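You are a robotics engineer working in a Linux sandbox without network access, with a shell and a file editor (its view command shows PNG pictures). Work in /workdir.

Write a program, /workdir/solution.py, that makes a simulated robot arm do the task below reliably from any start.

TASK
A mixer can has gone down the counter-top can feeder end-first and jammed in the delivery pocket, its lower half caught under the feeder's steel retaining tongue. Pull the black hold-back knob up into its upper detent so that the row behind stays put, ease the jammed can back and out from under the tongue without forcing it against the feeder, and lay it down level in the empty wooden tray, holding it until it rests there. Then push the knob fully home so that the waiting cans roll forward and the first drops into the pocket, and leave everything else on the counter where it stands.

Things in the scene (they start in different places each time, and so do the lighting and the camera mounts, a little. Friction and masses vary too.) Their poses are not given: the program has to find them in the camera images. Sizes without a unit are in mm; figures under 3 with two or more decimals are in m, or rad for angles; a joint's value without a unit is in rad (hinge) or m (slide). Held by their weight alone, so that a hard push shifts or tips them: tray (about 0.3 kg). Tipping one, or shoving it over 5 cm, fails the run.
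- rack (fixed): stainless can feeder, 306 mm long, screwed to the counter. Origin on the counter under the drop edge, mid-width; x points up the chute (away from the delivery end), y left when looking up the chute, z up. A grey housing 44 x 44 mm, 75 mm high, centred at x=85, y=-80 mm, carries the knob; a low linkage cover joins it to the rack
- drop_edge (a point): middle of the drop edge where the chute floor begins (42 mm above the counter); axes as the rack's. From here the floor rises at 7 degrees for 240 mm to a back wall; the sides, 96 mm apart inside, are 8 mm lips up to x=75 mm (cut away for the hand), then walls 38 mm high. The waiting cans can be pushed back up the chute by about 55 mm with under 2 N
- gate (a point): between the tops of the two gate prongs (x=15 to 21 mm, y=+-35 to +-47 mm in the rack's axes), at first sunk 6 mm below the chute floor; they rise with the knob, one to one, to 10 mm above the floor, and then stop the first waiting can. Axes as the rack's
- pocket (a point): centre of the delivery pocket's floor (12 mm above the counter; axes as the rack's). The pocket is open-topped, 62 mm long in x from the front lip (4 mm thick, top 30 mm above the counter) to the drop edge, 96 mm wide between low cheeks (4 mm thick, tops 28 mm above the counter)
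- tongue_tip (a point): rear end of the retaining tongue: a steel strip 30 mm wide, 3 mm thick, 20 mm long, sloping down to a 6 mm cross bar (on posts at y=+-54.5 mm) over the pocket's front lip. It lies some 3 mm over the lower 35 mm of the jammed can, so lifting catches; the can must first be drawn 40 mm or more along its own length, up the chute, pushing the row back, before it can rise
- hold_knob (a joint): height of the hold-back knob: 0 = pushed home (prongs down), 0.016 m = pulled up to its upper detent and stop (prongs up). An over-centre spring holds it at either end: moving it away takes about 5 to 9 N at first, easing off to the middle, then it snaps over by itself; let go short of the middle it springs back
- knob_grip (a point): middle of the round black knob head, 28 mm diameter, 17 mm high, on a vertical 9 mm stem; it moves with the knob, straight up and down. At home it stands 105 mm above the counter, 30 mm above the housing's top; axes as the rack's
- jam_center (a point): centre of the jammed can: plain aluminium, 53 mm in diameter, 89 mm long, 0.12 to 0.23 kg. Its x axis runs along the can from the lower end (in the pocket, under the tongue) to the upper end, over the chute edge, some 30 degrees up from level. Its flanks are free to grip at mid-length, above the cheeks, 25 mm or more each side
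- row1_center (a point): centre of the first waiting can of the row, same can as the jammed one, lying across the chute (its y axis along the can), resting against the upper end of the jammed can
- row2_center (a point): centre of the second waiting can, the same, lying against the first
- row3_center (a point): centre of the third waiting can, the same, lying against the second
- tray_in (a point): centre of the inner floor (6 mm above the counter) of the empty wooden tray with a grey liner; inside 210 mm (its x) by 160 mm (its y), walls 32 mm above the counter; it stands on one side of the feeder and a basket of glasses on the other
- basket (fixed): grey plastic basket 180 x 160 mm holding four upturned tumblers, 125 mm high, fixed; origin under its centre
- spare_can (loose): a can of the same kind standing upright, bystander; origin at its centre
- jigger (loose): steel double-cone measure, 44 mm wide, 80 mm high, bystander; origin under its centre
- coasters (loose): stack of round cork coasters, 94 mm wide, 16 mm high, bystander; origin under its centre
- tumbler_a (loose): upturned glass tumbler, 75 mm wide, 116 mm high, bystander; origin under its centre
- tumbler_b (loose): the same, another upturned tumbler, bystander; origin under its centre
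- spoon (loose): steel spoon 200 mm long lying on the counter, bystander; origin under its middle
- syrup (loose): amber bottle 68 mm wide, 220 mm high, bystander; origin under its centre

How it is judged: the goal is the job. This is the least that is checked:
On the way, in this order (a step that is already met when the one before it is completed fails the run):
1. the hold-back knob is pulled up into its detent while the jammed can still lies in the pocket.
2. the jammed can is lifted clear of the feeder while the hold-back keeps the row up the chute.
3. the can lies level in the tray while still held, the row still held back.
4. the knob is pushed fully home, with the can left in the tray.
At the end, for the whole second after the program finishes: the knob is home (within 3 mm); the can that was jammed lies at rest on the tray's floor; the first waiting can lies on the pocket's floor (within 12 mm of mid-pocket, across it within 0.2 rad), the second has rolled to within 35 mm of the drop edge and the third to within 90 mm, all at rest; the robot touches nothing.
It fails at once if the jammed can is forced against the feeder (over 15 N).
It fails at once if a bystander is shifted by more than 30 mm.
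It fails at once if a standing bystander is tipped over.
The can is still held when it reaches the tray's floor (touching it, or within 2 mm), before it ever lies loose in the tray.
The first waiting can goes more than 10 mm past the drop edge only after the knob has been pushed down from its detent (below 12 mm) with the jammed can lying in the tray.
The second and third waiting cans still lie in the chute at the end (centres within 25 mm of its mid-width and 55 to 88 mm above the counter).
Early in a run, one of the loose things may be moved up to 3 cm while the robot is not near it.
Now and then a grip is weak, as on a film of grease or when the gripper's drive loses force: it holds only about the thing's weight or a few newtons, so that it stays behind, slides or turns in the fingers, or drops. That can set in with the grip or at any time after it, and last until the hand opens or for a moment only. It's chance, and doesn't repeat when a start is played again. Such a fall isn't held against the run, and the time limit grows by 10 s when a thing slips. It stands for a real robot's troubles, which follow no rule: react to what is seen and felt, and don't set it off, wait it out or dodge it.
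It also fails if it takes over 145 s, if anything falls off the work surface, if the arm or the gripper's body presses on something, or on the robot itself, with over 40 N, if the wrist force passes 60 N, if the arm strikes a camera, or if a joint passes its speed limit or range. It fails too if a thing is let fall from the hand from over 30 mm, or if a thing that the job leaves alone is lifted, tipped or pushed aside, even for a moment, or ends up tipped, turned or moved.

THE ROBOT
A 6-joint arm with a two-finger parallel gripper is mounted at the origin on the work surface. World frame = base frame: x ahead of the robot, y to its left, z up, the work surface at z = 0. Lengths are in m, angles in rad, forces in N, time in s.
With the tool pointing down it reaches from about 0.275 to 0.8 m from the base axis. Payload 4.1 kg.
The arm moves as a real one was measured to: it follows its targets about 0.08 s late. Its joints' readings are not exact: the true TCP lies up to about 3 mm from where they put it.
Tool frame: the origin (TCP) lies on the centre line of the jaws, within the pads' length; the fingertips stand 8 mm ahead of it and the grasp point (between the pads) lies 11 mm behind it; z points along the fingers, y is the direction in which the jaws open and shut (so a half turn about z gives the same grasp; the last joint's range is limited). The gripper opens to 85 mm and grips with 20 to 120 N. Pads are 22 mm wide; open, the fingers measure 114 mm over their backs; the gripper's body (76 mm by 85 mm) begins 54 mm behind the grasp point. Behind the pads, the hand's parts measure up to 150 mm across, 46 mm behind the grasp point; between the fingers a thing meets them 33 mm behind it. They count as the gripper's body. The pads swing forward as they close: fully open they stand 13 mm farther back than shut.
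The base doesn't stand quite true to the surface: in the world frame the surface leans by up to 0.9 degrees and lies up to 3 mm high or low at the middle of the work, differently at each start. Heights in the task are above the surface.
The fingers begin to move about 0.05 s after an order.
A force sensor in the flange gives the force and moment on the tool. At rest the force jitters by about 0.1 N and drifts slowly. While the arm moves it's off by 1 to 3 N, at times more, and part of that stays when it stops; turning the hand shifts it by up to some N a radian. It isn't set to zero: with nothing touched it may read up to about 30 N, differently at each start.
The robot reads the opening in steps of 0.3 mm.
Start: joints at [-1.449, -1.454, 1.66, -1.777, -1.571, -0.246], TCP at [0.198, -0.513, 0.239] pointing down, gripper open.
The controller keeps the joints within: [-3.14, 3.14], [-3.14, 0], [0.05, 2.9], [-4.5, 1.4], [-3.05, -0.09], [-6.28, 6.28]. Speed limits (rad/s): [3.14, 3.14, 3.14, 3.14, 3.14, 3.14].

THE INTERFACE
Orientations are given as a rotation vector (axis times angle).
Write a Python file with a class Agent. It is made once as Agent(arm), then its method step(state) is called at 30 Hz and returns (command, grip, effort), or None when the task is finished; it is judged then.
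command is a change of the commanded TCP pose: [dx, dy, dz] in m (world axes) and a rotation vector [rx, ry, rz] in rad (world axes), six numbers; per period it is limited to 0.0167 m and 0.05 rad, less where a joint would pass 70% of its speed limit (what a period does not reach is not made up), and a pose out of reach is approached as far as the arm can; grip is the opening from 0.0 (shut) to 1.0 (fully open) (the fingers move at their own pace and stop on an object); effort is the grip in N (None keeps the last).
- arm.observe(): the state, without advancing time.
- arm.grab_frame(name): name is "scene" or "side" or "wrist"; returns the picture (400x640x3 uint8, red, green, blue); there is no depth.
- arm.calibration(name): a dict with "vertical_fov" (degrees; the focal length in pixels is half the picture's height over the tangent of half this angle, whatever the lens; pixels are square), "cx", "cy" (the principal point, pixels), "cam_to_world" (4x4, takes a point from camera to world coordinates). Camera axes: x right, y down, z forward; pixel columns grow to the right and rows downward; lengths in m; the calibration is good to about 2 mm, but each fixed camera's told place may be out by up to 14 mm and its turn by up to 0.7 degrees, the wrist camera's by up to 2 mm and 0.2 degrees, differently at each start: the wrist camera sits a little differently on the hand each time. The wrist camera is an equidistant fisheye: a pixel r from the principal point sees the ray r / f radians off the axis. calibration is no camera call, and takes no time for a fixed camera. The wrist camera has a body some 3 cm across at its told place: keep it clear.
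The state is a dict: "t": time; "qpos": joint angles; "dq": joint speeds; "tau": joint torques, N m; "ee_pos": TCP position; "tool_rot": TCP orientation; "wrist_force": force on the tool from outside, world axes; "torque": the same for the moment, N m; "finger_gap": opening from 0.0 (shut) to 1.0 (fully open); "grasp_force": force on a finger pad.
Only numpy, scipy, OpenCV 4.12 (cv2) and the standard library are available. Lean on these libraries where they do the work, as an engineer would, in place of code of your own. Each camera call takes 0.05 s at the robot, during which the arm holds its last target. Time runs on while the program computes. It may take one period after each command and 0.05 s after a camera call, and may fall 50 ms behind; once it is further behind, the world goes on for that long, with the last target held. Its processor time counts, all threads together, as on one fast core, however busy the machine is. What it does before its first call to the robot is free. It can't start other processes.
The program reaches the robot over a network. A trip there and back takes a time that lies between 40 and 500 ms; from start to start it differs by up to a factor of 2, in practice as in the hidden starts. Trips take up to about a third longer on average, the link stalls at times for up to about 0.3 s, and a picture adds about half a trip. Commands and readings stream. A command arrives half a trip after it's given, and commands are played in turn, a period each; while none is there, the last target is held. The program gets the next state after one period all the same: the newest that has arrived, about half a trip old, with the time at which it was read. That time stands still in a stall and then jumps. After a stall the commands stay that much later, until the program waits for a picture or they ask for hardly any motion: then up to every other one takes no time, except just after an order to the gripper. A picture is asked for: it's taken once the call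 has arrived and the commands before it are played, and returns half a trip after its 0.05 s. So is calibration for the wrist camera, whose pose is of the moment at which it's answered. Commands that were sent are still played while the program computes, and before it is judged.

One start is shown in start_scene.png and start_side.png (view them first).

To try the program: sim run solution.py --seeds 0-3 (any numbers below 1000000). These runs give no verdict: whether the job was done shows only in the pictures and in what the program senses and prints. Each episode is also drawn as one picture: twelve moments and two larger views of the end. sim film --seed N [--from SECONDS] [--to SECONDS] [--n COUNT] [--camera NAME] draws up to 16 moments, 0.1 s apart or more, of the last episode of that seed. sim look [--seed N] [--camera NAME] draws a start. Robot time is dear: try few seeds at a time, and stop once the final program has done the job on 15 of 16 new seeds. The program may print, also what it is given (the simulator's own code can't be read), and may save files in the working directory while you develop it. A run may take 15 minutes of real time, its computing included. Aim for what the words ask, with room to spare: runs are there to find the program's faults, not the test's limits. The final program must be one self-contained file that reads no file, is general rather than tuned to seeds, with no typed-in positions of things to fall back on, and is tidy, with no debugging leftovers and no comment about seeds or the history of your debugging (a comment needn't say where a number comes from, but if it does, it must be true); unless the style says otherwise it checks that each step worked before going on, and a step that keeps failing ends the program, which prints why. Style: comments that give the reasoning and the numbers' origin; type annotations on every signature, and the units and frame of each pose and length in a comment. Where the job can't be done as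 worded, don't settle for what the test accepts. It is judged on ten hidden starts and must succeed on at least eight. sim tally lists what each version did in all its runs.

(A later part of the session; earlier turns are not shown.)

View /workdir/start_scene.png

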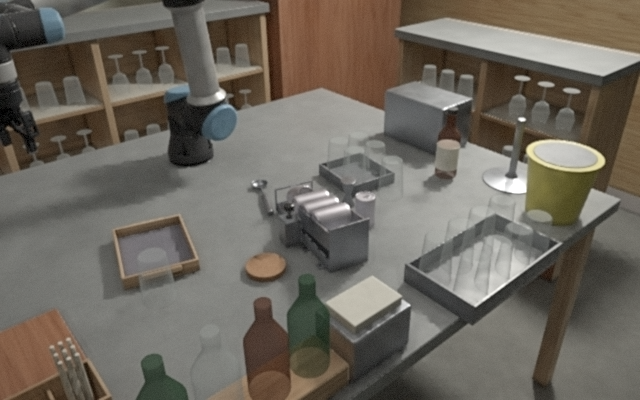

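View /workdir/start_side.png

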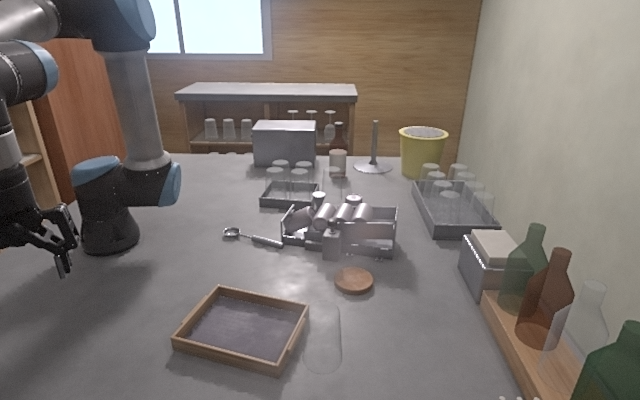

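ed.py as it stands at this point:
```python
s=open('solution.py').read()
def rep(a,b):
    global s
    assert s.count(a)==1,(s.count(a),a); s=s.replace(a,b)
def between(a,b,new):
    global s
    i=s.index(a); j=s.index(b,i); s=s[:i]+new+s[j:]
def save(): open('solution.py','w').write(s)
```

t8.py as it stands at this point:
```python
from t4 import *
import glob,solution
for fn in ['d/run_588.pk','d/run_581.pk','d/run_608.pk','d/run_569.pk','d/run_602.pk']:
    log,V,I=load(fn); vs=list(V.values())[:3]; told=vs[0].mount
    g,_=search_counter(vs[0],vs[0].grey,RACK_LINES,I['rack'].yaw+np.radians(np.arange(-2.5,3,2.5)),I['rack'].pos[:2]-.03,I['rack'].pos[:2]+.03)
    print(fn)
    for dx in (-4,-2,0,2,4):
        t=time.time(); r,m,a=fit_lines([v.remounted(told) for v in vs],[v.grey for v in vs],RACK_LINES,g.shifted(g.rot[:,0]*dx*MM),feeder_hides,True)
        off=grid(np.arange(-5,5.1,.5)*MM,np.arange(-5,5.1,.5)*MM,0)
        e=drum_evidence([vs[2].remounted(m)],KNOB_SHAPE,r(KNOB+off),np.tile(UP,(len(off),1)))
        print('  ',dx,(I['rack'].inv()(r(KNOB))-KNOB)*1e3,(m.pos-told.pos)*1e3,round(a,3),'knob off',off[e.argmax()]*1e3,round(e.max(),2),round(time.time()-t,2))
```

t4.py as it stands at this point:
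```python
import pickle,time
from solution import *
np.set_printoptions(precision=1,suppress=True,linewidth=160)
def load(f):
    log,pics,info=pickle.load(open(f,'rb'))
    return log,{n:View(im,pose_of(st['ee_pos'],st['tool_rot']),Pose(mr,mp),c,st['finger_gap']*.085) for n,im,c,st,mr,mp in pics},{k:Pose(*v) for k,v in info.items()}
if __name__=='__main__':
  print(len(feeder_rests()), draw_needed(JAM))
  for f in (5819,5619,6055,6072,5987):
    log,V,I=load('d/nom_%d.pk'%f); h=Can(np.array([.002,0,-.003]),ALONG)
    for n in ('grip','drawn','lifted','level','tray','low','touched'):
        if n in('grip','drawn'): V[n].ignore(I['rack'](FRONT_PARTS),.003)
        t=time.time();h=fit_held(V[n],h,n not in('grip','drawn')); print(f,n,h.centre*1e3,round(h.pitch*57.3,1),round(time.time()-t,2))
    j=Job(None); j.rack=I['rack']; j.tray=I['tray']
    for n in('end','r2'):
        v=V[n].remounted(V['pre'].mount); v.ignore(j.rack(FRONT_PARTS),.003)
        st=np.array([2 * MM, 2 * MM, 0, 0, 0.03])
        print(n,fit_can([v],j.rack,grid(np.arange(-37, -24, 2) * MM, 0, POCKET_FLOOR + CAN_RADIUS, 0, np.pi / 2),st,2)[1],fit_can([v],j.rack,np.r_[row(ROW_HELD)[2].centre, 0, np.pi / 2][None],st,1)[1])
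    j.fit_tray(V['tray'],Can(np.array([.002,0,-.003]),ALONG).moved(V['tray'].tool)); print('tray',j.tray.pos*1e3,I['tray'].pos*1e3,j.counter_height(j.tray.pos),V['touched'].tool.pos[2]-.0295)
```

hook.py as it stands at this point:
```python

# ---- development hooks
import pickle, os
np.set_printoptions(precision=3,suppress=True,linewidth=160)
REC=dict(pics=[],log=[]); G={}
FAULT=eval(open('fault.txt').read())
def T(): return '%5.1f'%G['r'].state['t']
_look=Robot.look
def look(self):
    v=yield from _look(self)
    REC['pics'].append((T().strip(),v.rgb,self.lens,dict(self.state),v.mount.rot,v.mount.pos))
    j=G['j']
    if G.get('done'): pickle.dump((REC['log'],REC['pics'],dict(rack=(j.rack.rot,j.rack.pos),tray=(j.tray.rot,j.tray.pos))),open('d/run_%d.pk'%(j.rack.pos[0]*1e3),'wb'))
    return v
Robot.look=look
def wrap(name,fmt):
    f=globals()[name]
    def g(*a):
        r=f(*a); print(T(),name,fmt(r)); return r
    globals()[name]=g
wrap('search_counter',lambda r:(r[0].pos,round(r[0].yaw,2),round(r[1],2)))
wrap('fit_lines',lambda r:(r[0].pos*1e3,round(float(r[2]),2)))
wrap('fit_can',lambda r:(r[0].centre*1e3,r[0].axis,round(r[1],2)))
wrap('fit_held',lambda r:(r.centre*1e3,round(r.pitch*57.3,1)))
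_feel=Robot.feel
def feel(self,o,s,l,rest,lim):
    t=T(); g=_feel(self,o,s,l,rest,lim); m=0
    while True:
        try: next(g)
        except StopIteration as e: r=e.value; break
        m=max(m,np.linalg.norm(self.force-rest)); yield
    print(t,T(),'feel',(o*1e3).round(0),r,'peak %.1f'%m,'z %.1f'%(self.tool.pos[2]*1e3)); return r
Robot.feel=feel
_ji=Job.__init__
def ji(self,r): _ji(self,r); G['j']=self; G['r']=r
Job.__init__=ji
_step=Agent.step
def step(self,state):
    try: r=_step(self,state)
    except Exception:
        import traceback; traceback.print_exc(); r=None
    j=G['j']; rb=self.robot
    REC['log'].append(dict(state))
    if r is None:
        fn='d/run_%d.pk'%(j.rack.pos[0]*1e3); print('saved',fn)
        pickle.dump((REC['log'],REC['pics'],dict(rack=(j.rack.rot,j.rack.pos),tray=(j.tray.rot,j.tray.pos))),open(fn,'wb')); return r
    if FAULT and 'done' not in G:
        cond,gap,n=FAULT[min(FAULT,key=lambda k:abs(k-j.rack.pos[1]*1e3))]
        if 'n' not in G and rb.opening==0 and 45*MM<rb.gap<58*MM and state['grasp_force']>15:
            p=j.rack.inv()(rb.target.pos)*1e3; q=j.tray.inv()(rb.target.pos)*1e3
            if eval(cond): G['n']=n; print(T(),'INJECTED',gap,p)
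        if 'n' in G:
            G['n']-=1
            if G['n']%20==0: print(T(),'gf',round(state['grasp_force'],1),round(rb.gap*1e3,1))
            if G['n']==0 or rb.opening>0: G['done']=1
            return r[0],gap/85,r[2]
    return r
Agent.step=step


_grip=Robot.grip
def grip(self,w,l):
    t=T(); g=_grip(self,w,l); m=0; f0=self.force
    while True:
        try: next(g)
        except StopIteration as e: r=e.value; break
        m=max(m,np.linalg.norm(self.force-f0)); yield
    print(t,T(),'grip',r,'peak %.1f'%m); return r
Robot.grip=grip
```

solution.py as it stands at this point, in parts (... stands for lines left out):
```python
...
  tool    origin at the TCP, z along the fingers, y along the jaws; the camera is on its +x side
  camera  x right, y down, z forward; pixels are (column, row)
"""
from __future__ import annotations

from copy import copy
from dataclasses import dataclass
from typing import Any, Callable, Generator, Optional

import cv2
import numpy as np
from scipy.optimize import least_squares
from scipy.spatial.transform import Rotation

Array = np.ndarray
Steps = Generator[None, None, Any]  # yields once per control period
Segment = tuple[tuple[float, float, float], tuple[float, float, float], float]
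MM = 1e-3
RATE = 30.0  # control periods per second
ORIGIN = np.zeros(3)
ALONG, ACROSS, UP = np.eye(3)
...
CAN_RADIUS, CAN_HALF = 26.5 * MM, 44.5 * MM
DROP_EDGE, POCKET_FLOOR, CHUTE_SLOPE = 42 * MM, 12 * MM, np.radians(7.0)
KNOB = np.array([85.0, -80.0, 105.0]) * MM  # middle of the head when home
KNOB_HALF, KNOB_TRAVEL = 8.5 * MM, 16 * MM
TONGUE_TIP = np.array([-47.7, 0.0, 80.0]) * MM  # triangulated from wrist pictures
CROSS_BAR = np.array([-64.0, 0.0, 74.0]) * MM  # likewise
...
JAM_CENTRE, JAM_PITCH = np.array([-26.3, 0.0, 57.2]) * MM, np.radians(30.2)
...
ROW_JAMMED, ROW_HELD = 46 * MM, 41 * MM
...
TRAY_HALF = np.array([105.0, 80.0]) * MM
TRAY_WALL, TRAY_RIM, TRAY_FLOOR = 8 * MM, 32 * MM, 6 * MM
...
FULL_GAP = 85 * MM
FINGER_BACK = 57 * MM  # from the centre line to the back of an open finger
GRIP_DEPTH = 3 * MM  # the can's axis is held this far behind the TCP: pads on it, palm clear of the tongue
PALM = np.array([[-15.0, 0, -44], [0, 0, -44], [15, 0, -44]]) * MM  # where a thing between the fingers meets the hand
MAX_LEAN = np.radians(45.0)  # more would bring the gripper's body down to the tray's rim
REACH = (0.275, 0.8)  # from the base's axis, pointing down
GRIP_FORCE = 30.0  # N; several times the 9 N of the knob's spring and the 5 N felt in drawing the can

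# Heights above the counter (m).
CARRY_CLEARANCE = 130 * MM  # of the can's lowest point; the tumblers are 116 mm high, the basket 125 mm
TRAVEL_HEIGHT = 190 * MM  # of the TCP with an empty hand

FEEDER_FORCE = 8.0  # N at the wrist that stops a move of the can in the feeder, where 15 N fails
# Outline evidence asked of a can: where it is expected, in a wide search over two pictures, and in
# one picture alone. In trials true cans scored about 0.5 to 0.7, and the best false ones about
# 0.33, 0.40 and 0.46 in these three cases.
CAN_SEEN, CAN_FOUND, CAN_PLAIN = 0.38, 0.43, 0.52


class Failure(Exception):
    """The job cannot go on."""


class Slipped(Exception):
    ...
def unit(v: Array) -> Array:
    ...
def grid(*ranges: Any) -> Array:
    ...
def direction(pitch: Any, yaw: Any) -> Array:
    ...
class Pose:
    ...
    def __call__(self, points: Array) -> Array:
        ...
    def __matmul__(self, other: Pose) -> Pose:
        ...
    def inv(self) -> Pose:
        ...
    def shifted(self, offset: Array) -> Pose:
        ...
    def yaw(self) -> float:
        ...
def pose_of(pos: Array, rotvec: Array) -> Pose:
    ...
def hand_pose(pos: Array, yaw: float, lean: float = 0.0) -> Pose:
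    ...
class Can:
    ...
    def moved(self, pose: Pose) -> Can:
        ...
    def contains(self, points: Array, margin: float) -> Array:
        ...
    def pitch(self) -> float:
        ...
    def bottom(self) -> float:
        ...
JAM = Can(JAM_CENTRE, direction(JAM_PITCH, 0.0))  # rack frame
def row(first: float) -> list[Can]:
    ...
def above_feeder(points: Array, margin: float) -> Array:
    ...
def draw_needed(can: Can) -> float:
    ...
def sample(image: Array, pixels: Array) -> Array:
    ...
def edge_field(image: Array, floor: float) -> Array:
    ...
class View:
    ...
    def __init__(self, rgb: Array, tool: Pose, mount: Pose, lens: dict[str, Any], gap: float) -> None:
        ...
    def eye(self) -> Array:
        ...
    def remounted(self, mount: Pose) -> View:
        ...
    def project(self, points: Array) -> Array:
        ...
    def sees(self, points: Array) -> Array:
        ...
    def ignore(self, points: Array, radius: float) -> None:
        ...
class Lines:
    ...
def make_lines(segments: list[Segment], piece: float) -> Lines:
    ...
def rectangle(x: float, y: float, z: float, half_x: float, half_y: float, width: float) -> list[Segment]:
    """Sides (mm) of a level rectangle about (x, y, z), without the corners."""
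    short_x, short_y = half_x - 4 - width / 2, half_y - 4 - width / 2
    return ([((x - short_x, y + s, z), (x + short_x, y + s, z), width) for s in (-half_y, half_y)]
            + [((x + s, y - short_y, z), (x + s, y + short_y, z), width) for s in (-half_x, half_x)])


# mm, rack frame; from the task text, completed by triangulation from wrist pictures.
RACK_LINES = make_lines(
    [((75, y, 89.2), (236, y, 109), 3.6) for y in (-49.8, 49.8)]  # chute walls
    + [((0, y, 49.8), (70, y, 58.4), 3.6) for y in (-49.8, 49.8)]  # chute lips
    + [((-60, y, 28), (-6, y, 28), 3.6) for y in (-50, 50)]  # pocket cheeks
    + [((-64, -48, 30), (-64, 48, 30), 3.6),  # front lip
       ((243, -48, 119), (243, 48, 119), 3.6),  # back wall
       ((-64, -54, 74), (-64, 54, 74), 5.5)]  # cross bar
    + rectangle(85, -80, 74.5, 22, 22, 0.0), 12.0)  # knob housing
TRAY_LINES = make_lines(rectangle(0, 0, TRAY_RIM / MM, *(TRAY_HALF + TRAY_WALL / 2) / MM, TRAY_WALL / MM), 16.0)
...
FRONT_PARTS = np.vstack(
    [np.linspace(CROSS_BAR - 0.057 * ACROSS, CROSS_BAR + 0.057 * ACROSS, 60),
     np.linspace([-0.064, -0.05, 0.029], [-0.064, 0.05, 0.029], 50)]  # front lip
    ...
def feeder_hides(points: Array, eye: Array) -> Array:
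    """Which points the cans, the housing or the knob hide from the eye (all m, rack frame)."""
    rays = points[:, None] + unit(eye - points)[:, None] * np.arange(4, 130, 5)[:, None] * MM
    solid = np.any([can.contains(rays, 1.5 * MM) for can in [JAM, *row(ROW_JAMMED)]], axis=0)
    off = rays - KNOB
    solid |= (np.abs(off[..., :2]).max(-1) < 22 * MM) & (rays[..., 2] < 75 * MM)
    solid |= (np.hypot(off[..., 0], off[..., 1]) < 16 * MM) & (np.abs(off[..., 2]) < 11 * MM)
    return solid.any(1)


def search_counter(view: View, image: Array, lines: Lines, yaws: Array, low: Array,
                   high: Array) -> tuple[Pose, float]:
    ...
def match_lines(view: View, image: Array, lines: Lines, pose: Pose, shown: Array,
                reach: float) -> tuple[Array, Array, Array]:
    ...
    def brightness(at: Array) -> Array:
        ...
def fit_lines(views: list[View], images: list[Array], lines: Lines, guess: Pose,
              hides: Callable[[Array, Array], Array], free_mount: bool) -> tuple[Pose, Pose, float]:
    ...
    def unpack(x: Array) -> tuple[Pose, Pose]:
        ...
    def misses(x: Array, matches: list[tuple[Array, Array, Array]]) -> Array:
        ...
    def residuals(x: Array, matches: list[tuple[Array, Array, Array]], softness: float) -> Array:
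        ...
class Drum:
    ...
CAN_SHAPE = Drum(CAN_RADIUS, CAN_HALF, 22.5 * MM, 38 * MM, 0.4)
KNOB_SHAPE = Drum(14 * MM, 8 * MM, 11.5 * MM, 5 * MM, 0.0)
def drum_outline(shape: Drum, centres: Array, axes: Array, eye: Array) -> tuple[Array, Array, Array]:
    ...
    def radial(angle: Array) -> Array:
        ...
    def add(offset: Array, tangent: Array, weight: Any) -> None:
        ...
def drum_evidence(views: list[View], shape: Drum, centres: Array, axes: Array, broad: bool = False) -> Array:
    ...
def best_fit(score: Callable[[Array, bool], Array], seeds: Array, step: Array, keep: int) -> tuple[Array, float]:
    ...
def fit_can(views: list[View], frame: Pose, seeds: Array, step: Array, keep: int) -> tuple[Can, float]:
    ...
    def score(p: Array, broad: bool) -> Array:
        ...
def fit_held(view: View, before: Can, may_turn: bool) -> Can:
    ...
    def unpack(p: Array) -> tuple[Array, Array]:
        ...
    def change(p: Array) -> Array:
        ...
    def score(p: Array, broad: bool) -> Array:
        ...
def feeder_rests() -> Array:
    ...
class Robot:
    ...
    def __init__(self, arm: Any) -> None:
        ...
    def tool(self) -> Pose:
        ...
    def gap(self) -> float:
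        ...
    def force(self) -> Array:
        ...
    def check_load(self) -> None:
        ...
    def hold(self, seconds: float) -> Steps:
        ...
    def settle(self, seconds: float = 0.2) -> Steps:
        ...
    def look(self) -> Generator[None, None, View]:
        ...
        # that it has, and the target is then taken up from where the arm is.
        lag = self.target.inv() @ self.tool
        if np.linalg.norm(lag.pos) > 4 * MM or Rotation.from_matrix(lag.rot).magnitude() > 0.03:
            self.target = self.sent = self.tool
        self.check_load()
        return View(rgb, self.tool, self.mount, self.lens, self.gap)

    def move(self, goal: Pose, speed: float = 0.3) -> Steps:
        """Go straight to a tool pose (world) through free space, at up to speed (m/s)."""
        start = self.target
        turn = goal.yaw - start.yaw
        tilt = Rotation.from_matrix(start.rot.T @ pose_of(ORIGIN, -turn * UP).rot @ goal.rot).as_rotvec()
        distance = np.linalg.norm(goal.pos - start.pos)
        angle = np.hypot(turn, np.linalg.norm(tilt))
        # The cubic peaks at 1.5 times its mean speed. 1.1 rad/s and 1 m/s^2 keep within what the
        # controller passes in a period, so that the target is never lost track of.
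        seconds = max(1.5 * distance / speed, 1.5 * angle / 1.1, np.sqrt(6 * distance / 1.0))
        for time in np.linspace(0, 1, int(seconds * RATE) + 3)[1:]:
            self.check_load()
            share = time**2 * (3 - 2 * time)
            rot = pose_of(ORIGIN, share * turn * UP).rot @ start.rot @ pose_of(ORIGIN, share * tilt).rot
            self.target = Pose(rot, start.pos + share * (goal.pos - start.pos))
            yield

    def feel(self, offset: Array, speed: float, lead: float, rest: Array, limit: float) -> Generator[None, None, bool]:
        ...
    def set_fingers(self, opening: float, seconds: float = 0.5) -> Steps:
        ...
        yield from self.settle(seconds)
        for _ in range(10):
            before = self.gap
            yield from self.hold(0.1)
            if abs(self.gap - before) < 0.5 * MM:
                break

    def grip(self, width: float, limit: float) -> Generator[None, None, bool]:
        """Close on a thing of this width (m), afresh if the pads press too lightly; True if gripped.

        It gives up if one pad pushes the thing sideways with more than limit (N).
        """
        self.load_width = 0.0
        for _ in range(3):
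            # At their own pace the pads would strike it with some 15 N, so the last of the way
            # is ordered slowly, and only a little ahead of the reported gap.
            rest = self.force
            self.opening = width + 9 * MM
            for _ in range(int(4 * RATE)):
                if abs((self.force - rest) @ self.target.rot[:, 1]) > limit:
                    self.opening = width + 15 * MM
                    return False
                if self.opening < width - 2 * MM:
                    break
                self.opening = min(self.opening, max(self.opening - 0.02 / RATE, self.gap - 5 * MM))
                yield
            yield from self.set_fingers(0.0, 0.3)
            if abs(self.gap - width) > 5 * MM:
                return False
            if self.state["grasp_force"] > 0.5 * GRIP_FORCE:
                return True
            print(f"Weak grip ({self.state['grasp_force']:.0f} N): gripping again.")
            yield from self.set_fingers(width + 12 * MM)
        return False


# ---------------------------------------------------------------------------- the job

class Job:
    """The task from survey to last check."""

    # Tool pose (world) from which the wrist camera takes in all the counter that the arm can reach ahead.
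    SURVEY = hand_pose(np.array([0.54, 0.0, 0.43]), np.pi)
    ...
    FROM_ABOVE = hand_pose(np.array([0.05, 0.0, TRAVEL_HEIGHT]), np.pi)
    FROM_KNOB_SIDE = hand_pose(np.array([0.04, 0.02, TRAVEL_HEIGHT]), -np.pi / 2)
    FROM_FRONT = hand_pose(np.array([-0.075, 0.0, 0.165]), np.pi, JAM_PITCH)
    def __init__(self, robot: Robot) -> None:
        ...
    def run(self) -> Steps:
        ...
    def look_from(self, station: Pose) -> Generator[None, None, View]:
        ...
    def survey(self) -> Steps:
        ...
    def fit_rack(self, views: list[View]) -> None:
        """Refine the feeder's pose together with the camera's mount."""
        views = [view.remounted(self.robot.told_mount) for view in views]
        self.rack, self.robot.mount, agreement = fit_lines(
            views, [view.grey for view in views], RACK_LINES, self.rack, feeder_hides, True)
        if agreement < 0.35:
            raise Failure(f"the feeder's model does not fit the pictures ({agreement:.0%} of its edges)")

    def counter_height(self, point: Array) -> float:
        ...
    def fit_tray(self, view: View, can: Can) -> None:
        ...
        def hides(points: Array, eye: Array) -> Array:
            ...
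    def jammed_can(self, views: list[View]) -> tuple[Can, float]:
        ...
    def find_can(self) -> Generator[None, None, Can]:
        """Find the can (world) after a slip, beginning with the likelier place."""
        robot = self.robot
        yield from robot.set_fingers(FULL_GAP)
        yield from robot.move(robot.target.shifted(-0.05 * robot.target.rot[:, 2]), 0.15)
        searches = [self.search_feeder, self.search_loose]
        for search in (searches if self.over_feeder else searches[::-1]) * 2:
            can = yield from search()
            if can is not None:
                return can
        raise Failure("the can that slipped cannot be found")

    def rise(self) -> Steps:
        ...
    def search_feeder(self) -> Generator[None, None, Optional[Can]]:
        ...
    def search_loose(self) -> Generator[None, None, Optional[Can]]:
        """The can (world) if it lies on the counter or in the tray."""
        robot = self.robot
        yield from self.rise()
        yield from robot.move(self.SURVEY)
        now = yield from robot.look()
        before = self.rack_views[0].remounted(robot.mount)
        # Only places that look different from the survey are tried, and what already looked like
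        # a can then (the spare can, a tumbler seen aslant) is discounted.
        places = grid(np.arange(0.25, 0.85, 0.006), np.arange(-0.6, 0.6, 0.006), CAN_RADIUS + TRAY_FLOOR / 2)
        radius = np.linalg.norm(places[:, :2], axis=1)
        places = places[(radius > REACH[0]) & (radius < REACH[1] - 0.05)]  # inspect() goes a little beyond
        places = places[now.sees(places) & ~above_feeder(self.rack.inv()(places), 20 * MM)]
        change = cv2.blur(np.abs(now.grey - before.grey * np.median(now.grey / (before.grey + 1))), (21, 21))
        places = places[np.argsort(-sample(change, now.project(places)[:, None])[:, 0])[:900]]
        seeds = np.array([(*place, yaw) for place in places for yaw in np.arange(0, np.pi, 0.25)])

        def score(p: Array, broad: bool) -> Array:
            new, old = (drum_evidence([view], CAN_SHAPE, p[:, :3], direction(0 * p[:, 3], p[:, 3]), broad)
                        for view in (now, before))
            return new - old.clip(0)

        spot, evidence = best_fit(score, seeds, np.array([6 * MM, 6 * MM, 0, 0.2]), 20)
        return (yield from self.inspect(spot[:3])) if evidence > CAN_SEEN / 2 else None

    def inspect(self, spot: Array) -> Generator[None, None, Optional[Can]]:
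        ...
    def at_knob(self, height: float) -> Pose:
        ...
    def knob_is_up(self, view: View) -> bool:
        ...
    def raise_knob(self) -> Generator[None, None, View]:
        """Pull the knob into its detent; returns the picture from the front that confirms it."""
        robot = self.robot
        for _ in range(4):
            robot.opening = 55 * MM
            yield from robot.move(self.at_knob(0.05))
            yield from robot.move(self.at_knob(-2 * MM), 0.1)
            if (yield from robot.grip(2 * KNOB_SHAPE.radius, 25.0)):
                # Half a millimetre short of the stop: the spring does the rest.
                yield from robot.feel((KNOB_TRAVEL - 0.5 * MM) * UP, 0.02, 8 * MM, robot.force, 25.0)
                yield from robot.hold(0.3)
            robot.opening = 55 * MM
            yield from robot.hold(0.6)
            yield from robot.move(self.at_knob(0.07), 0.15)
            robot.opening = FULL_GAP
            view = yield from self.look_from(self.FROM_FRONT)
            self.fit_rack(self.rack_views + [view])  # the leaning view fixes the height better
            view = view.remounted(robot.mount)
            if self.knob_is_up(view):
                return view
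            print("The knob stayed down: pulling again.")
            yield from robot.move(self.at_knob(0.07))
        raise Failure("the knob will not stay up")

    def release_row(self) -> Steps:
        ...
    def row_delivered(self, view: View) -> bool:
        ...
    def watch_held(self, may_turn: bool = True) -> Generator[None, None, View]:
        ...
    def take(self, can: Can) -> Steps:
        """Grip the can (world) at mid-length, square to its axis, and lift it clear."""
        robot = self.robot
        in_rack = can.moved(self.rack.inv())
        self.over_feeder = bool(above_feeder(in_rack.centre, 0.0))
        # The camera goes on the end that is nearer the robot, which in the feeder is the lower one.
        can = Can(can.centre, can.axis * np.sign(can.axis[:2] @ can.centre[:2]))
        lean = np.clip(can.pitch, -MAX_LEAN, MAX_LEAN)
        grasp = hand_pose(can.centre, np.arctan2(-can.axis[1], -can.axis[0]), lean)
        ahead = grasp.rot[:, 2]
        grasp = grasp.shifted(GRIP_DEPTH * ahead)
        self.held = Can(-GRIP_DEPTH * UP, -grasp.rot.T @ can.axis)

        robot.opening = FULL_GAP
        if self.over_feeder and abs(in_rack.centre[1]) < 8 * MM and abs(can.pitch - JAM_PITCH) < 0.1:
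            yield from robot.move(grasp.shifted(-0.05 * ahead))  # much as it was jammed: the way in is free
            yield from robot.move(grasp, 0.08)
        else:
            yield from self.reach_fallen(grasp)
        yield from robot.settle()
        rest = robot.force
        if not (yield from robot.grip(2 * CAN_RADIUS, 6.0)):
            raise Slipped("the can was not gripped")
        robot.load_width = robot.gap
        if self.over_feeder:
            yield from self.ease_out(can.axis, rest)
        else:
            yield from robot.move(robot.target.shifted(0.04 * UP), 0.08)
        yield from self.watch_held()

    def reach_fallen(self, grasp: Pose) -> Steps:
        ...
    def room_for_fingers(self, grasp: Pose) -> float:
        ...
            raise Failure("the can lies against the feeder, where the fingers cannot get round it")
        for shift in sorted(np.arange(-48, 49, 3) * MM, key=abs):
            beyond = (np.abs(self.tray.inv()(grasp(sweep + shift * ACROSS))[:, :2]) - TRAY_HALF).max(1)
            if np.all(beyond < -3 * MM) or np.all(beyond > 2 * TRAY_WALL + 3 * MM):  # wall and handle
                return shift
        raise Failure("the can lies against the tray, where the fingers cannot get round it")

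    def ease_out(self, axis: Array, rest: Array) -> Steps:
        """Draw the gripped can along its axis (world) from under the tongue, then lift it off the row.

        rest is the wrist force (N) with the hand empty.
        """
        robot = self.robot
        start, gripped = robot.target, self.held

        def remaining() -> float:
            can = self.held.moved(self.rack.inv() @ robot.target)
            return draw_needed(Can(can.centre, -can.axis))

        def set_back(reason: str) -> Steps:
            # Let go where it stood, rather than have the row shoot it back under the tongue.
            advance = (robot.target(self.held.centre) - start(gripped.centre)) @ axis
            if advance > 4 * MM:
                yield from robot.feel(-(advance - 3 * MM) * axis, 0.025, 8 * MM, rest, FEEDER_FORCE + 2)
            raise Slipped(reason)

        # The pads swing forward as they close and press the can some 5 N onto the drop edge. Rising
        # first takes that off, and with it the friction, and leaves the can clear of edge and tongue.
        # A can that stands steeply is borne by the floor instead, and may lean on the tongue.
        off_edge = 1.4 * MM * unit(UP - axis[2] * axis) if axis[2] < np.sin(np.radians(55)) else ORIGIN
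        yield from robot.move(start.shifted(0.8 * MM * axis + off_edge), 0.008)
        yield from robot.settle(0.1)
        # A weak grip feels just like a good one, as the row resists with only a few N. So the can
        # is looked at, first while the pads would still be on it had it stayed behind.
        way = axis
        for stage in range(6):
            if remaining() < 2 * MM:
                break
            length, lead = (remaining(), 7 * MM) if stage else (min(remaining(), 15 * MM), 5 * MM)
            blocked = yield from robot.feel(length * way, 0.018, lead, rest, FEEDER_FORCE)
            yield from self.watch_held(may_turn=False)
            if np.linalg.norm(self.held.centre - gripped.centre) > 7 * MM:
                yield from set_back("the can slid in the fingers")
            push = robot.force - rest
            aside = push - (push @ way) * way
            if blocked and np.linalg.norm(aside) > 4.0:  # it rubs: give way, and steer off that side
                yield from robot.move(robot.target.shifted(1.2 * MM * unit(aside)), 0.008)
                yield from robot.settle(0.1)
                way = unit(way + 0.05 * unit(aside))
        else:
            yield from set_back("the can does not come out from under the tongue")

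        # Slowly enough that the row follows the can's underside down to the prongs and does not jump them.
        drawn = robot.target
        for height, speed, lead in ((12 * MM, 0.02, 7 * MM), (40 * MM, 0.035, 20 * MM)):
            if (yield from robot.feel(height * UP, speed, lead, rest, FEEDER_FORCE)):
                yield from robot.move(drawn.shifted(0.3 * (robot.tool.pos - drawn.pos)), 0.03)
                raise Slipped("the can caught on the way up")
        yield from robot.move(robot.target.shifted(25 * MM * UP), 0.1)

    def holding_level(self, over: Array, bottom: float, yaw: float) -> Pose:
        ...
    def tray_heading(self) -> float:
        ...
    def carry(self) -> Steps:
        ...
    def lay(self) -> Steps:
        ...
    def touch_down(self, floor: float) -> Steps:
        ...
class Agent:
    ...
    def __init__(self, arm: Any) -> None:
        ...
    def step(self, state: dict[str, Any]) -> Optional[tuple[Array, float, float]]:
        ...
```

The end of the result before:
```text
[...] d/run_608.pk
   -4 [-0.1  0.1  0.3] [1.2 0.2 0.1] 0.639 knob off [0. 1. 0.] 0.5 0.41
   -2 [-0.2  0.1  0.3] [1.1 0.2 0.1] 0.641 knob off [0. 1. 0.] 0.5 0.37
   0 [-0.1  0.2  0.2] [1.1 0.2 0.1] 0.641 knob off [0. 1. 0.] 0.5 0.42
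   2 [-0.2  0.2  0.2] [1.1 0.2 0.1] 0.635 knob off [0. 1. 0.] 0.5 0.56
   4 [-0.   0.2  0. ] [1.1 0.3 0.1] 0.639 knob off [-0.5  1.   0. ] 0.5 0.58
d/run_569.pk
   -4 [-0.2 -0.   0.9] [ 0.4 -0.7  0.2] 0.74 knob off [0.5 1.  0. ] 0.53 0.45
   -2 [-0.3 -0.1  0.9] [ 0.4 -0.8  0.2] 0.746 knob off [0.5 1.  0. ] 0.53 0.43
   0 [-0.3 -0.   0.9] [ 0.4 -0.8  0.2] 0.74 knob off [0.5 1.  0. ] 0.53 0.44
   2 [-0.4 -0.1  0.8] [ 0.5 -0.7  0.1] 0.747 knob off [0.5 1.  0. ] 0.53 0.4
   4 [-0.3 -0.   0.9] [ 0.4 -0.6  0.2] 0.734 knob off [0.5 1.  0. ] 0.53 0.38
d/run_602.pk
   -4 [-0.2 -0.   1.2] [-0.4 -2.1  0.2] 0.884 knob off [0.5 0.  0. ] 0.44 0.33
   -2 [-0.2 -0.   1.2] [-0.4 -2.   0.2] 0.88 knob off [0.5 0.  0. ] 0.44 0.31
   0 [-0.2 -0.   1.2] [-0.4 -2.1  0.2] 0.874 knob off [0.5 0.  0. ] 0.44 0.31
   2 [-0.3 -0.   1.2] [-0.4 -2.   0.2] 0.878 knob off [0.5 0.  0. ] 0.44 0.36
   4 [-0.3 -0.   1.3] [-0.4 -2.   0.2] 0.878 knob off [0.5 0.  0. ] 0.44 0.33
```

```bash
cd /workdir; python3 - <<'E'
from ed import *
between("    def grip(self","# ---------------------------------------------------------------------------- the job",'''    def close_gently(self, width: float) -> Generator[None, None, bool]:
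        """Bring the pads onto a thing of this width (m), centring the hand on it by feel; False if it cannot.

        At their own pace the pads would strike it with some 15 N, so the last of the way is
        ordered slowly, and only a little ahead of the reported gap.
        """
        rest, jaws = self.force, self.target.rot[:, 1]
        self.opening, shifts = width + 9 * MM, 0
        for _ in range(int(4 * RATE)):
            if abs((self.force - rest) @ jaws) > 4.0:  # one pad has come first on something fixed
                if shifts == 5:
                    return False
                shifts += 1
                self.opening = self.gap
                yield from self.move(self.target.shifted(1.2 * MM * np.sign((self.force - rest) @ jaws) * jaws))
                yield from self.settle(0.1)
            elif self.opening < width - 3 * MM:
                break
            self.opening = min(self.opening, max(self.opening - 0.02 / RATE, self.gap - 4 * MM))
            yield
        yield from self.set_fingers(0.0, 0.3)
        return True

    def grip(self, width: float) -> Generator[None, None, bool]:
        """Grip a thing of this width (m), afresh if the pads press too lightly; True if it is gripped."""
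        self.load_width = 0.0
        for _ in range(3):
            if not (yield from self.close_gently(width)) or abs(self.gap - width) > 5 * MM:
                return False
            if self.state["grasp_force"] > 0.6 * GRIP_FORCE:
                return True
            print(f"Weak grip ({self.state['grasp_force']:.0f} N): gripping again.")
            yield from self.set_fingers(width + 12 * MM)
        return False


''')
rep("robot.grip(2 * KNOB_SHAPE.radius, 25.0)","robot.grip(2 * KNOB_SHAPE.radius)")
rep("robot.grip(2 * CAN_RADIUS, 6.0)","robot.grip(2 * CAN_RADIUS)")
rep('''        self.rack, self.robot.mount, agreement = fit_lines(
            views, [view.grey for view in views], RACK_LINES, self.rack, feeder_hides, True)
''','''        # Few edges run across the chute, and in dull light one may be taken for its neighbour,
        # so the fit is started from three places along it.
        fits = [fit_lines(views, [view.grey for view in views], RACK_LINES,
                          self.rack @ pose_of(shift * ALONG, ORIGIN), feeder_hides, True)
                for shift in (-4 * MM, 0.0, 4 * MM)]
        self.rack, self.robot.mount, agreement = max(fits, key=lambda fit: fit[2])
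''')
rep('''    def move(self, goal: Pose, speed: float = 0.3) -> Steps:
        """Go straight to a tool pose (world) through free space, at up to speed (m/s)."""''','''    def move(self, goal: Pose, speed: float = 0.3, turn_speed: float = 1.1) -> Steps:
        """Go straight to a tool pose (world), unguarded, at up to speed (m/s) and turn_speed (rad/s)."""''')
rep("1.5 * angle / 1.1,","1.5 * angle / turn_speed,")
between("        # The pads swing forward as they close and","        yield from robot.settle(0.1)\n        # A weak","")
rep('''        robot = self.robot
        start, gripped = robot.target, self.held
''','''        robot = self.robot
        axis = yield from self.loosen(axis)
        start, gripped = robot.target, self.held
''')
rep("        yield from robot.settle(0.1)\n        # A weak","        # A weak")
rep('''    def ease_out(self''','''    def loosen(self, axis: Array) -> Generator[None, None, Array]:
        """Free the gripped can from what it bears on in the feeder; takes and returns its axis (world)."""
        robot = self.robot
        pitch = np.arcsin(axis[2])
        if pitch < np.radians(58):
            # The pads swing forward as they close and press the can some 5 N onto the drop edge.
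            # Rising takes that off, and with it the friction, and stays short of the tongue.
            change = pose_of(0.8 * MM * axis + 1.4 * MM * unit(UP - axis[2] * axis), ORIGIN)
        else:
            # A can that fell back in upright wedges between tongue and drop edge at 78 degrees.
            # Leaning it to 55 about the middle of that gap gives it 6 mm; its foot dips 3 mm meanwhile.
            pivot = self.rack((TONGUE_TIP + DROP_EDGE * UP) / 2)
            turn = pose_of(pivot + 4 * MM * UP, (pitch - np.radians(55)) * self.rack.rot[:, 1])
            change = turn @ pose_of(-pivot, ORIGIN)
        yield from robot.move(change @ robot.target, 0.008, 0.3)
        yield from robot.settle(0.1)
        return change.rot @ axis

    def ease_out(self''')
rep('''            if blocked and np.linalg.norm(aside) > 4.0:  # it rubs: give way, and steer off that side
''','''            if np.linalg.norm(push) > FEEDER_FORCE and np.linalg.norm(aside) < 2.0:
                yield from set_back("the can is blocked in the feeder")
            if blocked and np.linalg.norm(aside) >= 2.0:  # it rubs: give way, and steer off that side
''')
rep("CAN_SEEN, CAN_FOUND, CAN_PLAIN = 0.38, 0.43, 0.52","CAN_SEEN, CAN_FOUND, CAN_PLAIN = 0.36, 0.40, 0.52")
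between("# Outline evidence asked","CAN_SEEN, CAN_FOUND",'''# Outline evidence asked of a can: where it is expected, in a wide search over two pictures, and in
# one picture alone. In trials true cans scored 0.42 to 0.77; false ones scored up to about 0.35,
# but up to 0.46 in a wide search of one picture.
''')
save()
s=open('hook.py').read()
s=s.replace("def grip(self,w,l):","def grip(self,w):").replace("_grip(self,w,l)","_grip(self,w)")
open('hook.py','w').write(s)
E
echo '{-21:("p[2]>108",53.2,30),-14:("p[2]>112",53.2,30),48:("p[2]>100",64,12)}' > fault.txt
cat solution.py hook.py > dev.py; sim run dev.py --seeds 6,7,9 | cut -c1-150 | grep -v -E " gf |search_c"
```

```text
seed 6: ran (112.02 s, 5.32 s of it while the program computed)
  peaks (forces smoothed over 0.04 s; joint_speed as a share of its limit): {'wrist_N': 15.76, 'joint_speed': 0.62}
  printed:
     10.5 fit_lines (array([581.903, -14.536,   4.93 ]), 0.77)
     10.5 fit_lines (array([581.914, -14.561,   4.916]), 0.78)
     10.5 fit_lines (array([582.311, -14.196,   4.724]), 0.69)
     12.6  17.6 grip True peak 6.1
     17.6  18.7 feel [ 0.  0. 16.] False peak 9.5 z 115.0
     23.9 fit_lines (array([581.831, -14.345,   4.209]), 0.75)
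     23.9 fit_lines (array([581.793, -14.33 ,   4.133]), 0.75)
     23.9 fit_lines (array([581.815, -14.298,   4.112]), 0.76)
     23.9 fit_can (array([-26.3  ,   0.844,  57.2  ]), array([0.864, 0.003, 0.503]), 0.59)
     26.7  30.3 grip True peak 4.3
     31.3  33.4 feel [13. -1.  7.] False peak 3.9 z 65.9
     34.5 fit_held (array([ 0.689,  0.   , -3.   ]), 0.0)
     34.5  37.6 feel [25. -2. 14.] False peak 3.9 z 79.2
     38.7 fit_held (array([ 0.854,  0.   , -3.   ]), 0.0)
     38.7  39.7 feel [ 0.  0. 12.] False peak 3.2 z 87.9
     40.4 INJECTED 53.2 [ 13.149   1.203 112.644]
     39.7  41.1 feel [ 0.  0. 40.] False peak 3.0 z 116.3
    43 s: the can left the fingers.
     46.6 fit_can (array([-26.3  ,   0.336,  57.2  ]), array([ 0.857, -0.109,  0.503]), 0.31)
     48.7 fit_can (array([-22.79 ,   0.357,  60.242]), array([0.23 , 0.012, 0.973]), 0.5)
     48.7 fit_can (array([-26.3  ,   2.467,  57.2  ]), array([ 0.852, -0.145,  0.503]), 0.2)
     53.3  58.9 feel [ 13.  -1. -13.] False peak 0.9 z 63.8
     59.6  63.0 grip True peak 1.8
     65.6  67.6 feel [ 9. -0. 12.] False peak 3.3 z 74.0
     68.9 fit_held (array([ 0.313, -0.   , -2.811]), 31.1)
     68.9  72.8 feel [21. -1. 30.] False peak 3.6 z 102.6
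     74.0 fit_held (array([ 0.475, -0.   , -2.714]), 31.1)
     74.0  75.0 feel [ 0.  0. 12.] False peak 3.6 z 113.2
     75.0  76.4 feel [ 0.  0. 40.] False peak 4.1 z 140.3
     78.1 fit_held (array([ 0.324, -0.   , -2.805]), 31.1)
     84.4 fit_held (array([-1.644, -0.   , -3.99 ]), 31.1)
     84.4 fit_lines (array([ 489.836, -329.68 ,    2.875]), 0.79)
     86.8 fit_held (array([-0.642, -0.   , -3.387]), 31.1)
     87.3  89.5 feel [ -0.  -0. -34.] False peak 1.2 z 46.3
     90.2  91.8 feel [ -0.  -0. -15.] True peak 3.1 z 36.5
     94.0 fit_held (array([-0.344, -0.   , -3.207]), 31.1)
     98.5 fit_can (array([-1.208,  0.514, 33.108]), array([-0.032,  0.999,  0.   ]), 0.67)
    101.6 103.2 feel [ -0.  -0. -18.] False peak 6.0 z 134.9
    104.0 106.2 feel [-0. -0. -9.] True peak 6.0 z 123.7
    110.3 fit_can (array([-24.261,   3.066,  38.5  ]), array([0.023, 1.   , 0.   ]), 0.48)
    110.3 fit_can (array([143.058,  -5.512,  86.651]), array([0.068, 0.998, 0.   ]), 0.01)
    Done: the can lies in the tray, the knob is home and the first can is in the pocket.
    saved d/run_581.pk
seed 7: ran (107.71 s, 4.87 s of it while the program computed)
  peaks (forces smoothed over 0.04 s; joint_speed as a share of its limit): {'wrist_N': 23.8, 'joint_speed': 0.64}
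  printed:
     10.4 fit_lines (array([590.086,  48.285,   1.062]), 0.61)
     10.4 fit_lines (array([590.087,  48.295,   1.162]), 0.62)
     10.4 fit_lines (array([590.102,  48.38 ,   0.984]), 0.63)
     12.4  18.0 grip True peak 19.6
     18.0  19.1 feel [ 0.  0. 16.] False peak 9.5 z 110.9
     24.1 fit_lines (array([587.907,  47.159,   2.878]), 0.6)
     24.1 fit_lines (array([588.344,  47.401,   2.578]), 0.61)
     24.1 fit_lines (array([588.827,  47.684,   2.474]), 0.59)
     24.1 fit_can (array([-26.3  ,   0.725,  57.2  ]), array([ 0.864, -0.003,  0.503]), 0.6)
     26.9  30.0 grip True peak 4.3
     31.0  33.0 feel [13. -2.  8.] False peak 4.3 z 64.0
     34.1 fit_held (array([ 0.03,  0.  , -3.  ]), 0.0)
     34.1  36.9 feel [25. -4. 14.] False peak 4.3 z 77.2
     37.9 fit_held (array([ 0.544,  0.   , -3.   ]), 0.0)
     37.9  38.9 feel [ 0.  0. 12.] False peak 3.4 z 87.0
     39.2 INJECTED 64 [ 12.895   0.8   100.703]
     38.9  40.2 feel [ 0.  0. 40.] False peak 2.9 z 114.0
    40 s: the can left the fingers.
     44.1 fit_can (array([-26.3  ,   2.148,  57.2  ]), array([ 0.864, -0.022,  0.503]), 0.44)
     46.2 fit_can (array([-27.102,   1.537,  61.97 ]), array([0.609, 0.005, 0.793]), 0.64)
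     46.2 fit_can (array([-26.3 ,   1.49,  57.2 ]), array([ 0.863, -0.037,  0.503]), 0.39)
     50.9  56.5 feel [ 13.  -2. -13.] False peak 1.2 z 63.9
     57.1  60.5 grip True peak 4.5
     61.4  61.4 feel [ 9. -1. 12.] True peak 0.0 z 63.4
     62.6 fit_held (array([ 0.343, -0.   , -2.956]), 7.3)
     63.7  68.2 feel [34. -5. 40.] False peak 2.7 z 98.5
     69.3 fit_held (array([ 0.354, -0.   , -2.955]), 7.3)
     69.3  70.3 feel [ 0.  0. 12.] False peak 2.6 z 109.4
     70.3  71.6 feel [ 0.  0. 40.] False peak 2.5 z 137.2
     73.0 fit_held (array([ 0.778,  0.   , -2.901]), 7.3)
     79.2 fit_held (array([ 0.268, -0.   , -2.966]), 7.3)
     79.2 fit_lines (array([ 455.943, -327.169,   -0.528]), 0.86)
     81.5 fit_held (array([ 0.204, -0.   , -2.974]), 7.3)
     82.1  84.0 feel [ -0.  -0. -34.] False peak 1.3 z 42.5
     84.8  88.8 feel [ -0.  -0. -15.] True peak 3.5 z 25.3
     90.6 fit_held (array([-0.388, -0.   , -3.05 ]), 7.3)
     94.8 fit_can (array([-1.841,  1.487, 30.307]), array([-0.013,  1.   ,  0.   ]), 0.6)
     98.0  99.4 feel [ -0.  -0. -18.] False peak 5.1 z 133.2
    100.0 102.1 feel [-0. -0. -9.] True peak 5.6 z 122.9
    106.0 fit_can (array([-39.238,   0.326,  38.5  ]), array([0.031, 1.   , 0.   ]), 0.53)
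    106.0 fit_can (array([143.977,  -0.424,  86.651]), array([0.091, 0.996, 0.   ]), 0.02)
    Done: the can lies in the tray, the knob is home and the first can is in the pocket.
    saved d/run_588.pk
seed 9: ran (118.21 s, 5.38 s of it while the program computed)
  peaks (forces smoothed over 0.04 s; joint_speed as a share of its limit): {'wrist_N': 15.08, 'joint_speed': 0.61}
  printed:
     11.0 fit_lines (array([602.483, -20.246,   2.285]), 0.88)
     11.0 fit_lines (array([602.509, -20.256,   2.293]), 0.87)
     11.0 fit_lines (array([602.479, -20.247,   2.255]), 0.87)
     12.9  16.7 grip True peak 1.7
     16.7  17.9 feel [ 0.  0. 16.] False peak 9.6 z 112.4
     23.1 fit_lines (array([602.372, -19.984,   1.686]), 0.8)
     23.1 fit_lines (array([602.364, -19.989,   1.592]), 0.79)
     23.1 fit_lines (array([602.376, -19.932,   1.489]), 0.78)
     23.1 fit_can (array([-26.3  ,   1.603,  57.2  ]), array([0.864, 0.009, 0.503]), 0.54)
     26.2  29.8 grip True peak 4.3
     30.9  33.2 feel [13.  2.  7.] False peak 3.4 z 63.3
     34.3 fit_held (array([-0.128,  0.   , -3.   ]), -0.0)
     34.3  37.7 feel [25.  4. 14.] False peak 3.7 z 76.1
     38.9 fit_held (array([ 0.207,  0.   , -3.   ]), -0.0)
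     38.9  40.0 feel [ 0.  0. 12.] False peak 3.2 z 86.2
     40.5 INJECTED 53.2 [ 12.46    2.058 108.248]
     40.0  41.5 feel [ 0.  0. 40.] False peak 3.2 z 116.9
    43 s: the can left the fingers.
     47.0 fit_can (array([-26.3  ,   0.505,  57.2  ]), array([ 0.861, -0.072,  0.503]), 0.23)
     49.2 fit_can (array([-22.051,  -0.041,  60.878]), array([ 0.341, -0.04 ,  0.939]), 0.45)
     49.2 fit_can (array([-26.3  ,   0.704,  57.2  ]), array([ 0.863, -0.052,  0.503]), 0.25)
     53.6  59.9 feel [ 13.   0. -13.] False peak 0.9 z 62.1
     60.8  64.3 grip True peak 1.6
     66.3  68.5 feel [ 9.  1. 12.] False peak 3.5 z 72.7
     69.7 fit_held (array([ 0.134, -0.   , -2.94 ]), 24.2)
     69.7  73.6 feel [20.  1. 29.] False peak 2.4 z 99.5
     74.9 fit_held (array([ 0.409, -0.   , -2.816]), 24.2)
     74.9  76.0 feel [ 0.  0. 12.] False peak 2.4 z 111.1
     76.0  77.5 feel [ 0.  0. 40.] False peak 2.1 z 138.3
     79.2 fit_held (array([ 0.607, -0.   , -2.727]), 24.2)
     86.0 fit_held (array([-0.412, -0.   , -3.186]), 24.2)
     86.0 fit_lines (array([510.208, 335.045,   5.635]), 0.79)
     88.4 fit_held (array([-0.405, -0.   , -3.182]), 24.2)
     89.0  91.7 feel [ -0.  -0. -34.] False peak 1.5 z 45.9
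     92.4  96.8 feel [ -0.  -0. -15.] True peak 3.4 z 29.4
     98.9 fit_held (array([-0.429, -0.   , -3.193]), 24.2)
    103.3 fit_can (array([-1.032,  0.184, 31.462]), array([0.014, 1.   , 0.   ]), 0.6)
    107.2 108.9 feel [ -0.  -0. -18.] False peak 5.4 z 133.0
    109.7 112.3 feel [-0. -0. -9.] True peak 4.5 z 121.7
    116.5 fit_can (array([-23.728,   0.616,  38.5  ]), array([0.065, 0.998, 0.   ]), 0.53)
    116.5 fit_can (array([139.881,  -1.257,  86.651]), array([-0.005,  1.   ,  0.   ]), 0.04)
    Done: the can lies in the tray, the knob is home and the first can is in the pocket.
    saved d/run_602.pk
seed 6 drawn, picture: /workdir/pics/film_34_6.png
seed 7 drawn, picture: /workdir/pics/film_34_7.png
seed 9 drawn, picture: /workdir/pics/film_34_9.png
3 run
```

```bash
cd /workdir; python3 - <<'E'
from ed import *
rep('''    + rectangle(85, -80, 74.5, 22, 22, 0.0), 12.0)  # knob housing
''','''    + rectangle(85, -80, 74.5, 22, 22, 0.0)  # knob housing
    + [(tuple(a), tuple(b), 0.0) for a, b in pairwise(  # the knob's outline from straight above
        KNOB / MM + 14.6 * direction(np.zeros(13), np.linspace(0, 2 * np.pi, 13)))], 12.0)
''')
rep("from typing","from itertools import pairwise\nfrom typing")
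rep('''    solid |= (np.hypot(off[..., 0], off[..., 1]) < 16 * MM) & (np.abs(off[..., 2]) < 11 * MM)
    return solid.any(1)
''','''    solid |= (np.hypot(off[..., 0], off[..., 1]) < 16 * MM) & (np.abs(off[..., 2]) < 11 * MM)
    knob_from_above = (np.linalg.norm(points - KNOB, axis=1) < 16 * MM) & (unit(eye - KNOB)[2] > 0.95)
    return solid.any(1) & ~knob_from_above
''')
save()
E
python3 t8.py | grep -v -E "^   -?2"; cat > t9.py <<'E'
from t4 import *
import glob,solution
f0=solution.fit_lines; L=[]
def fl(*a):
    r=f0(*a); L.append(r[0].pos[2]); return r
solution.fit_lines=fl
for fn in sorted(glob.glob('d/run_*.pk')):
    log,V,I=load(fn); j=Job(None); j.rack=I['rack']; j.tray=I['tray']
    c=[v for v in V.values() if np.linalg.norm(v.tool.pos[:2]-j.tray.pos[:2])<.04 and .045<v.gap<.055]
    if len(c)<3 or c[-1].tool.pos[2]>.045: continue
    a,b,t=c[-3:]; L.clear(); h=Can(-GRIP_DEPTH*UP,ALONG)
    for v in (a,b):
        try: j.fit_tray(v,h.moved(v.tool))
        except Failure as e: print(e)
    truth=t.tool.pos[2]-.0295
    print(fn,'errors plane, far fit, near fit',(np.array([j.counter_height(j.tray.pos)]+L)-truth)*1e3,'lean',round(t.tool.rot[2,0],2))
E
python3 t9.py
```

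```text
d/run_588.pk
   -4 [-0.6 -0.5  1.4] [-0.5 -0.5  0.3] 0.673 knob off [-0.5  0.5  0. ] 0.48 0.46
   0 [-0.6 -0.5  1.4] [-0.5 -0.6  0.3] 0.683 knob off [-0.5  0.5  0. ] 0.48 0.49
   4 [-0.7 -0.4  1.2] [-0.7 -0.5  0.3] 0.665 knob off [-0.5  0.5  0. ] 0.48 0.47
d/run_581.pk
   -4 [0.6 0.4 1.7] [-0.6 -1.4  0.5] 0.778 knob off [2. 0. 0.] 0.55 0.28
   0 [0.6 0.5 1.6] [-0.6 -1.3  0.5] 0.784 knob off [2. 0. 0.] 0.55 0.37
   4 [0.8 0.6 1.1] [-0.8 -1.   0.5] 0.733 knob off [1.5 0.  0. ] 0.55 0.38
d/run_608.pk
   -4 [0.2 0.4 0. ] [0.9 0.5 0.1] 0.662 knob off [-0.5  1.   0. ] 0.5 0.32
   0 [0.1 0.4 0.1] [0.9 0.5 0.1] 0.663 knob off [-0.5  1.   0. ] 0.5 0.38
   4 [ 0.2  0.4 -0.3] [0.8 0.5 0.1] 0.659 knob off [-0.5  1.   0. ] 0.5 0.37
d/run_569.pk
   -4 [-0.   0.1  0.9] [ 0.3 -0.7  0.2] 0.742 knob off [0. 1. 0.] 0.53 0.39
   0 [-0.1  0.1  0.9] [ 0.3 -0.7  0.2] 0.743 knob off [0. 1. 0.] 0.53 0.33
   4 [-0.1  0.1  0.9] [ 0.3 -0.6  0.2] 0.749 knob off [0. 1. 0.] 0.53 0.39
d/run_602.pk
   -4 [0.1 0.1 1.1] [-0.5 -1.9  0.2] 0.862 knob off [0. 0. 0.] 0.43 0.39
   0 [0.1 0.2 1.1] [-0.5 -1.9  0.2] 0.858 knob off [0. 0. 0.] 0.43 0.39
   4 [0.1 0.1 0.9] [-0.6 -1.8  0.2] 0.861 knob off [0. 0. 0.] 0.43 0.5
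d/run_569.pk errors plane, far fit, near fit [-4.9  1.9 -2.1] lean 0.0
d/run_581.pk errors plane, far fit, near fit [-3.8 -3.6 -3.8] lean 0.52
d/run_588.pk errors plane, far fit, near fit [3.2 3.6 2.6] lean 0.13
d/run_598.pk errors plane, far fit, near fit [-2.4 -0.3 -1.1] lean 0.15
d/run_602.pk errors plane, far fit, near fit [2.9 5.7 4.3] lean 0.41
d/run_605.pk errors plane, far fit, near fit [-2.9 -2.7 -0.7] lean 0.53
the tray's model does not fit the picture (20% of its rim)
d/run_607.pk errors plane, far fit, near fit [3.  1.5 3. ] lean -0.0
d/run_608.pk errors plane, far fit, near fit [1.8 3.  1.8] lean -0.0
```

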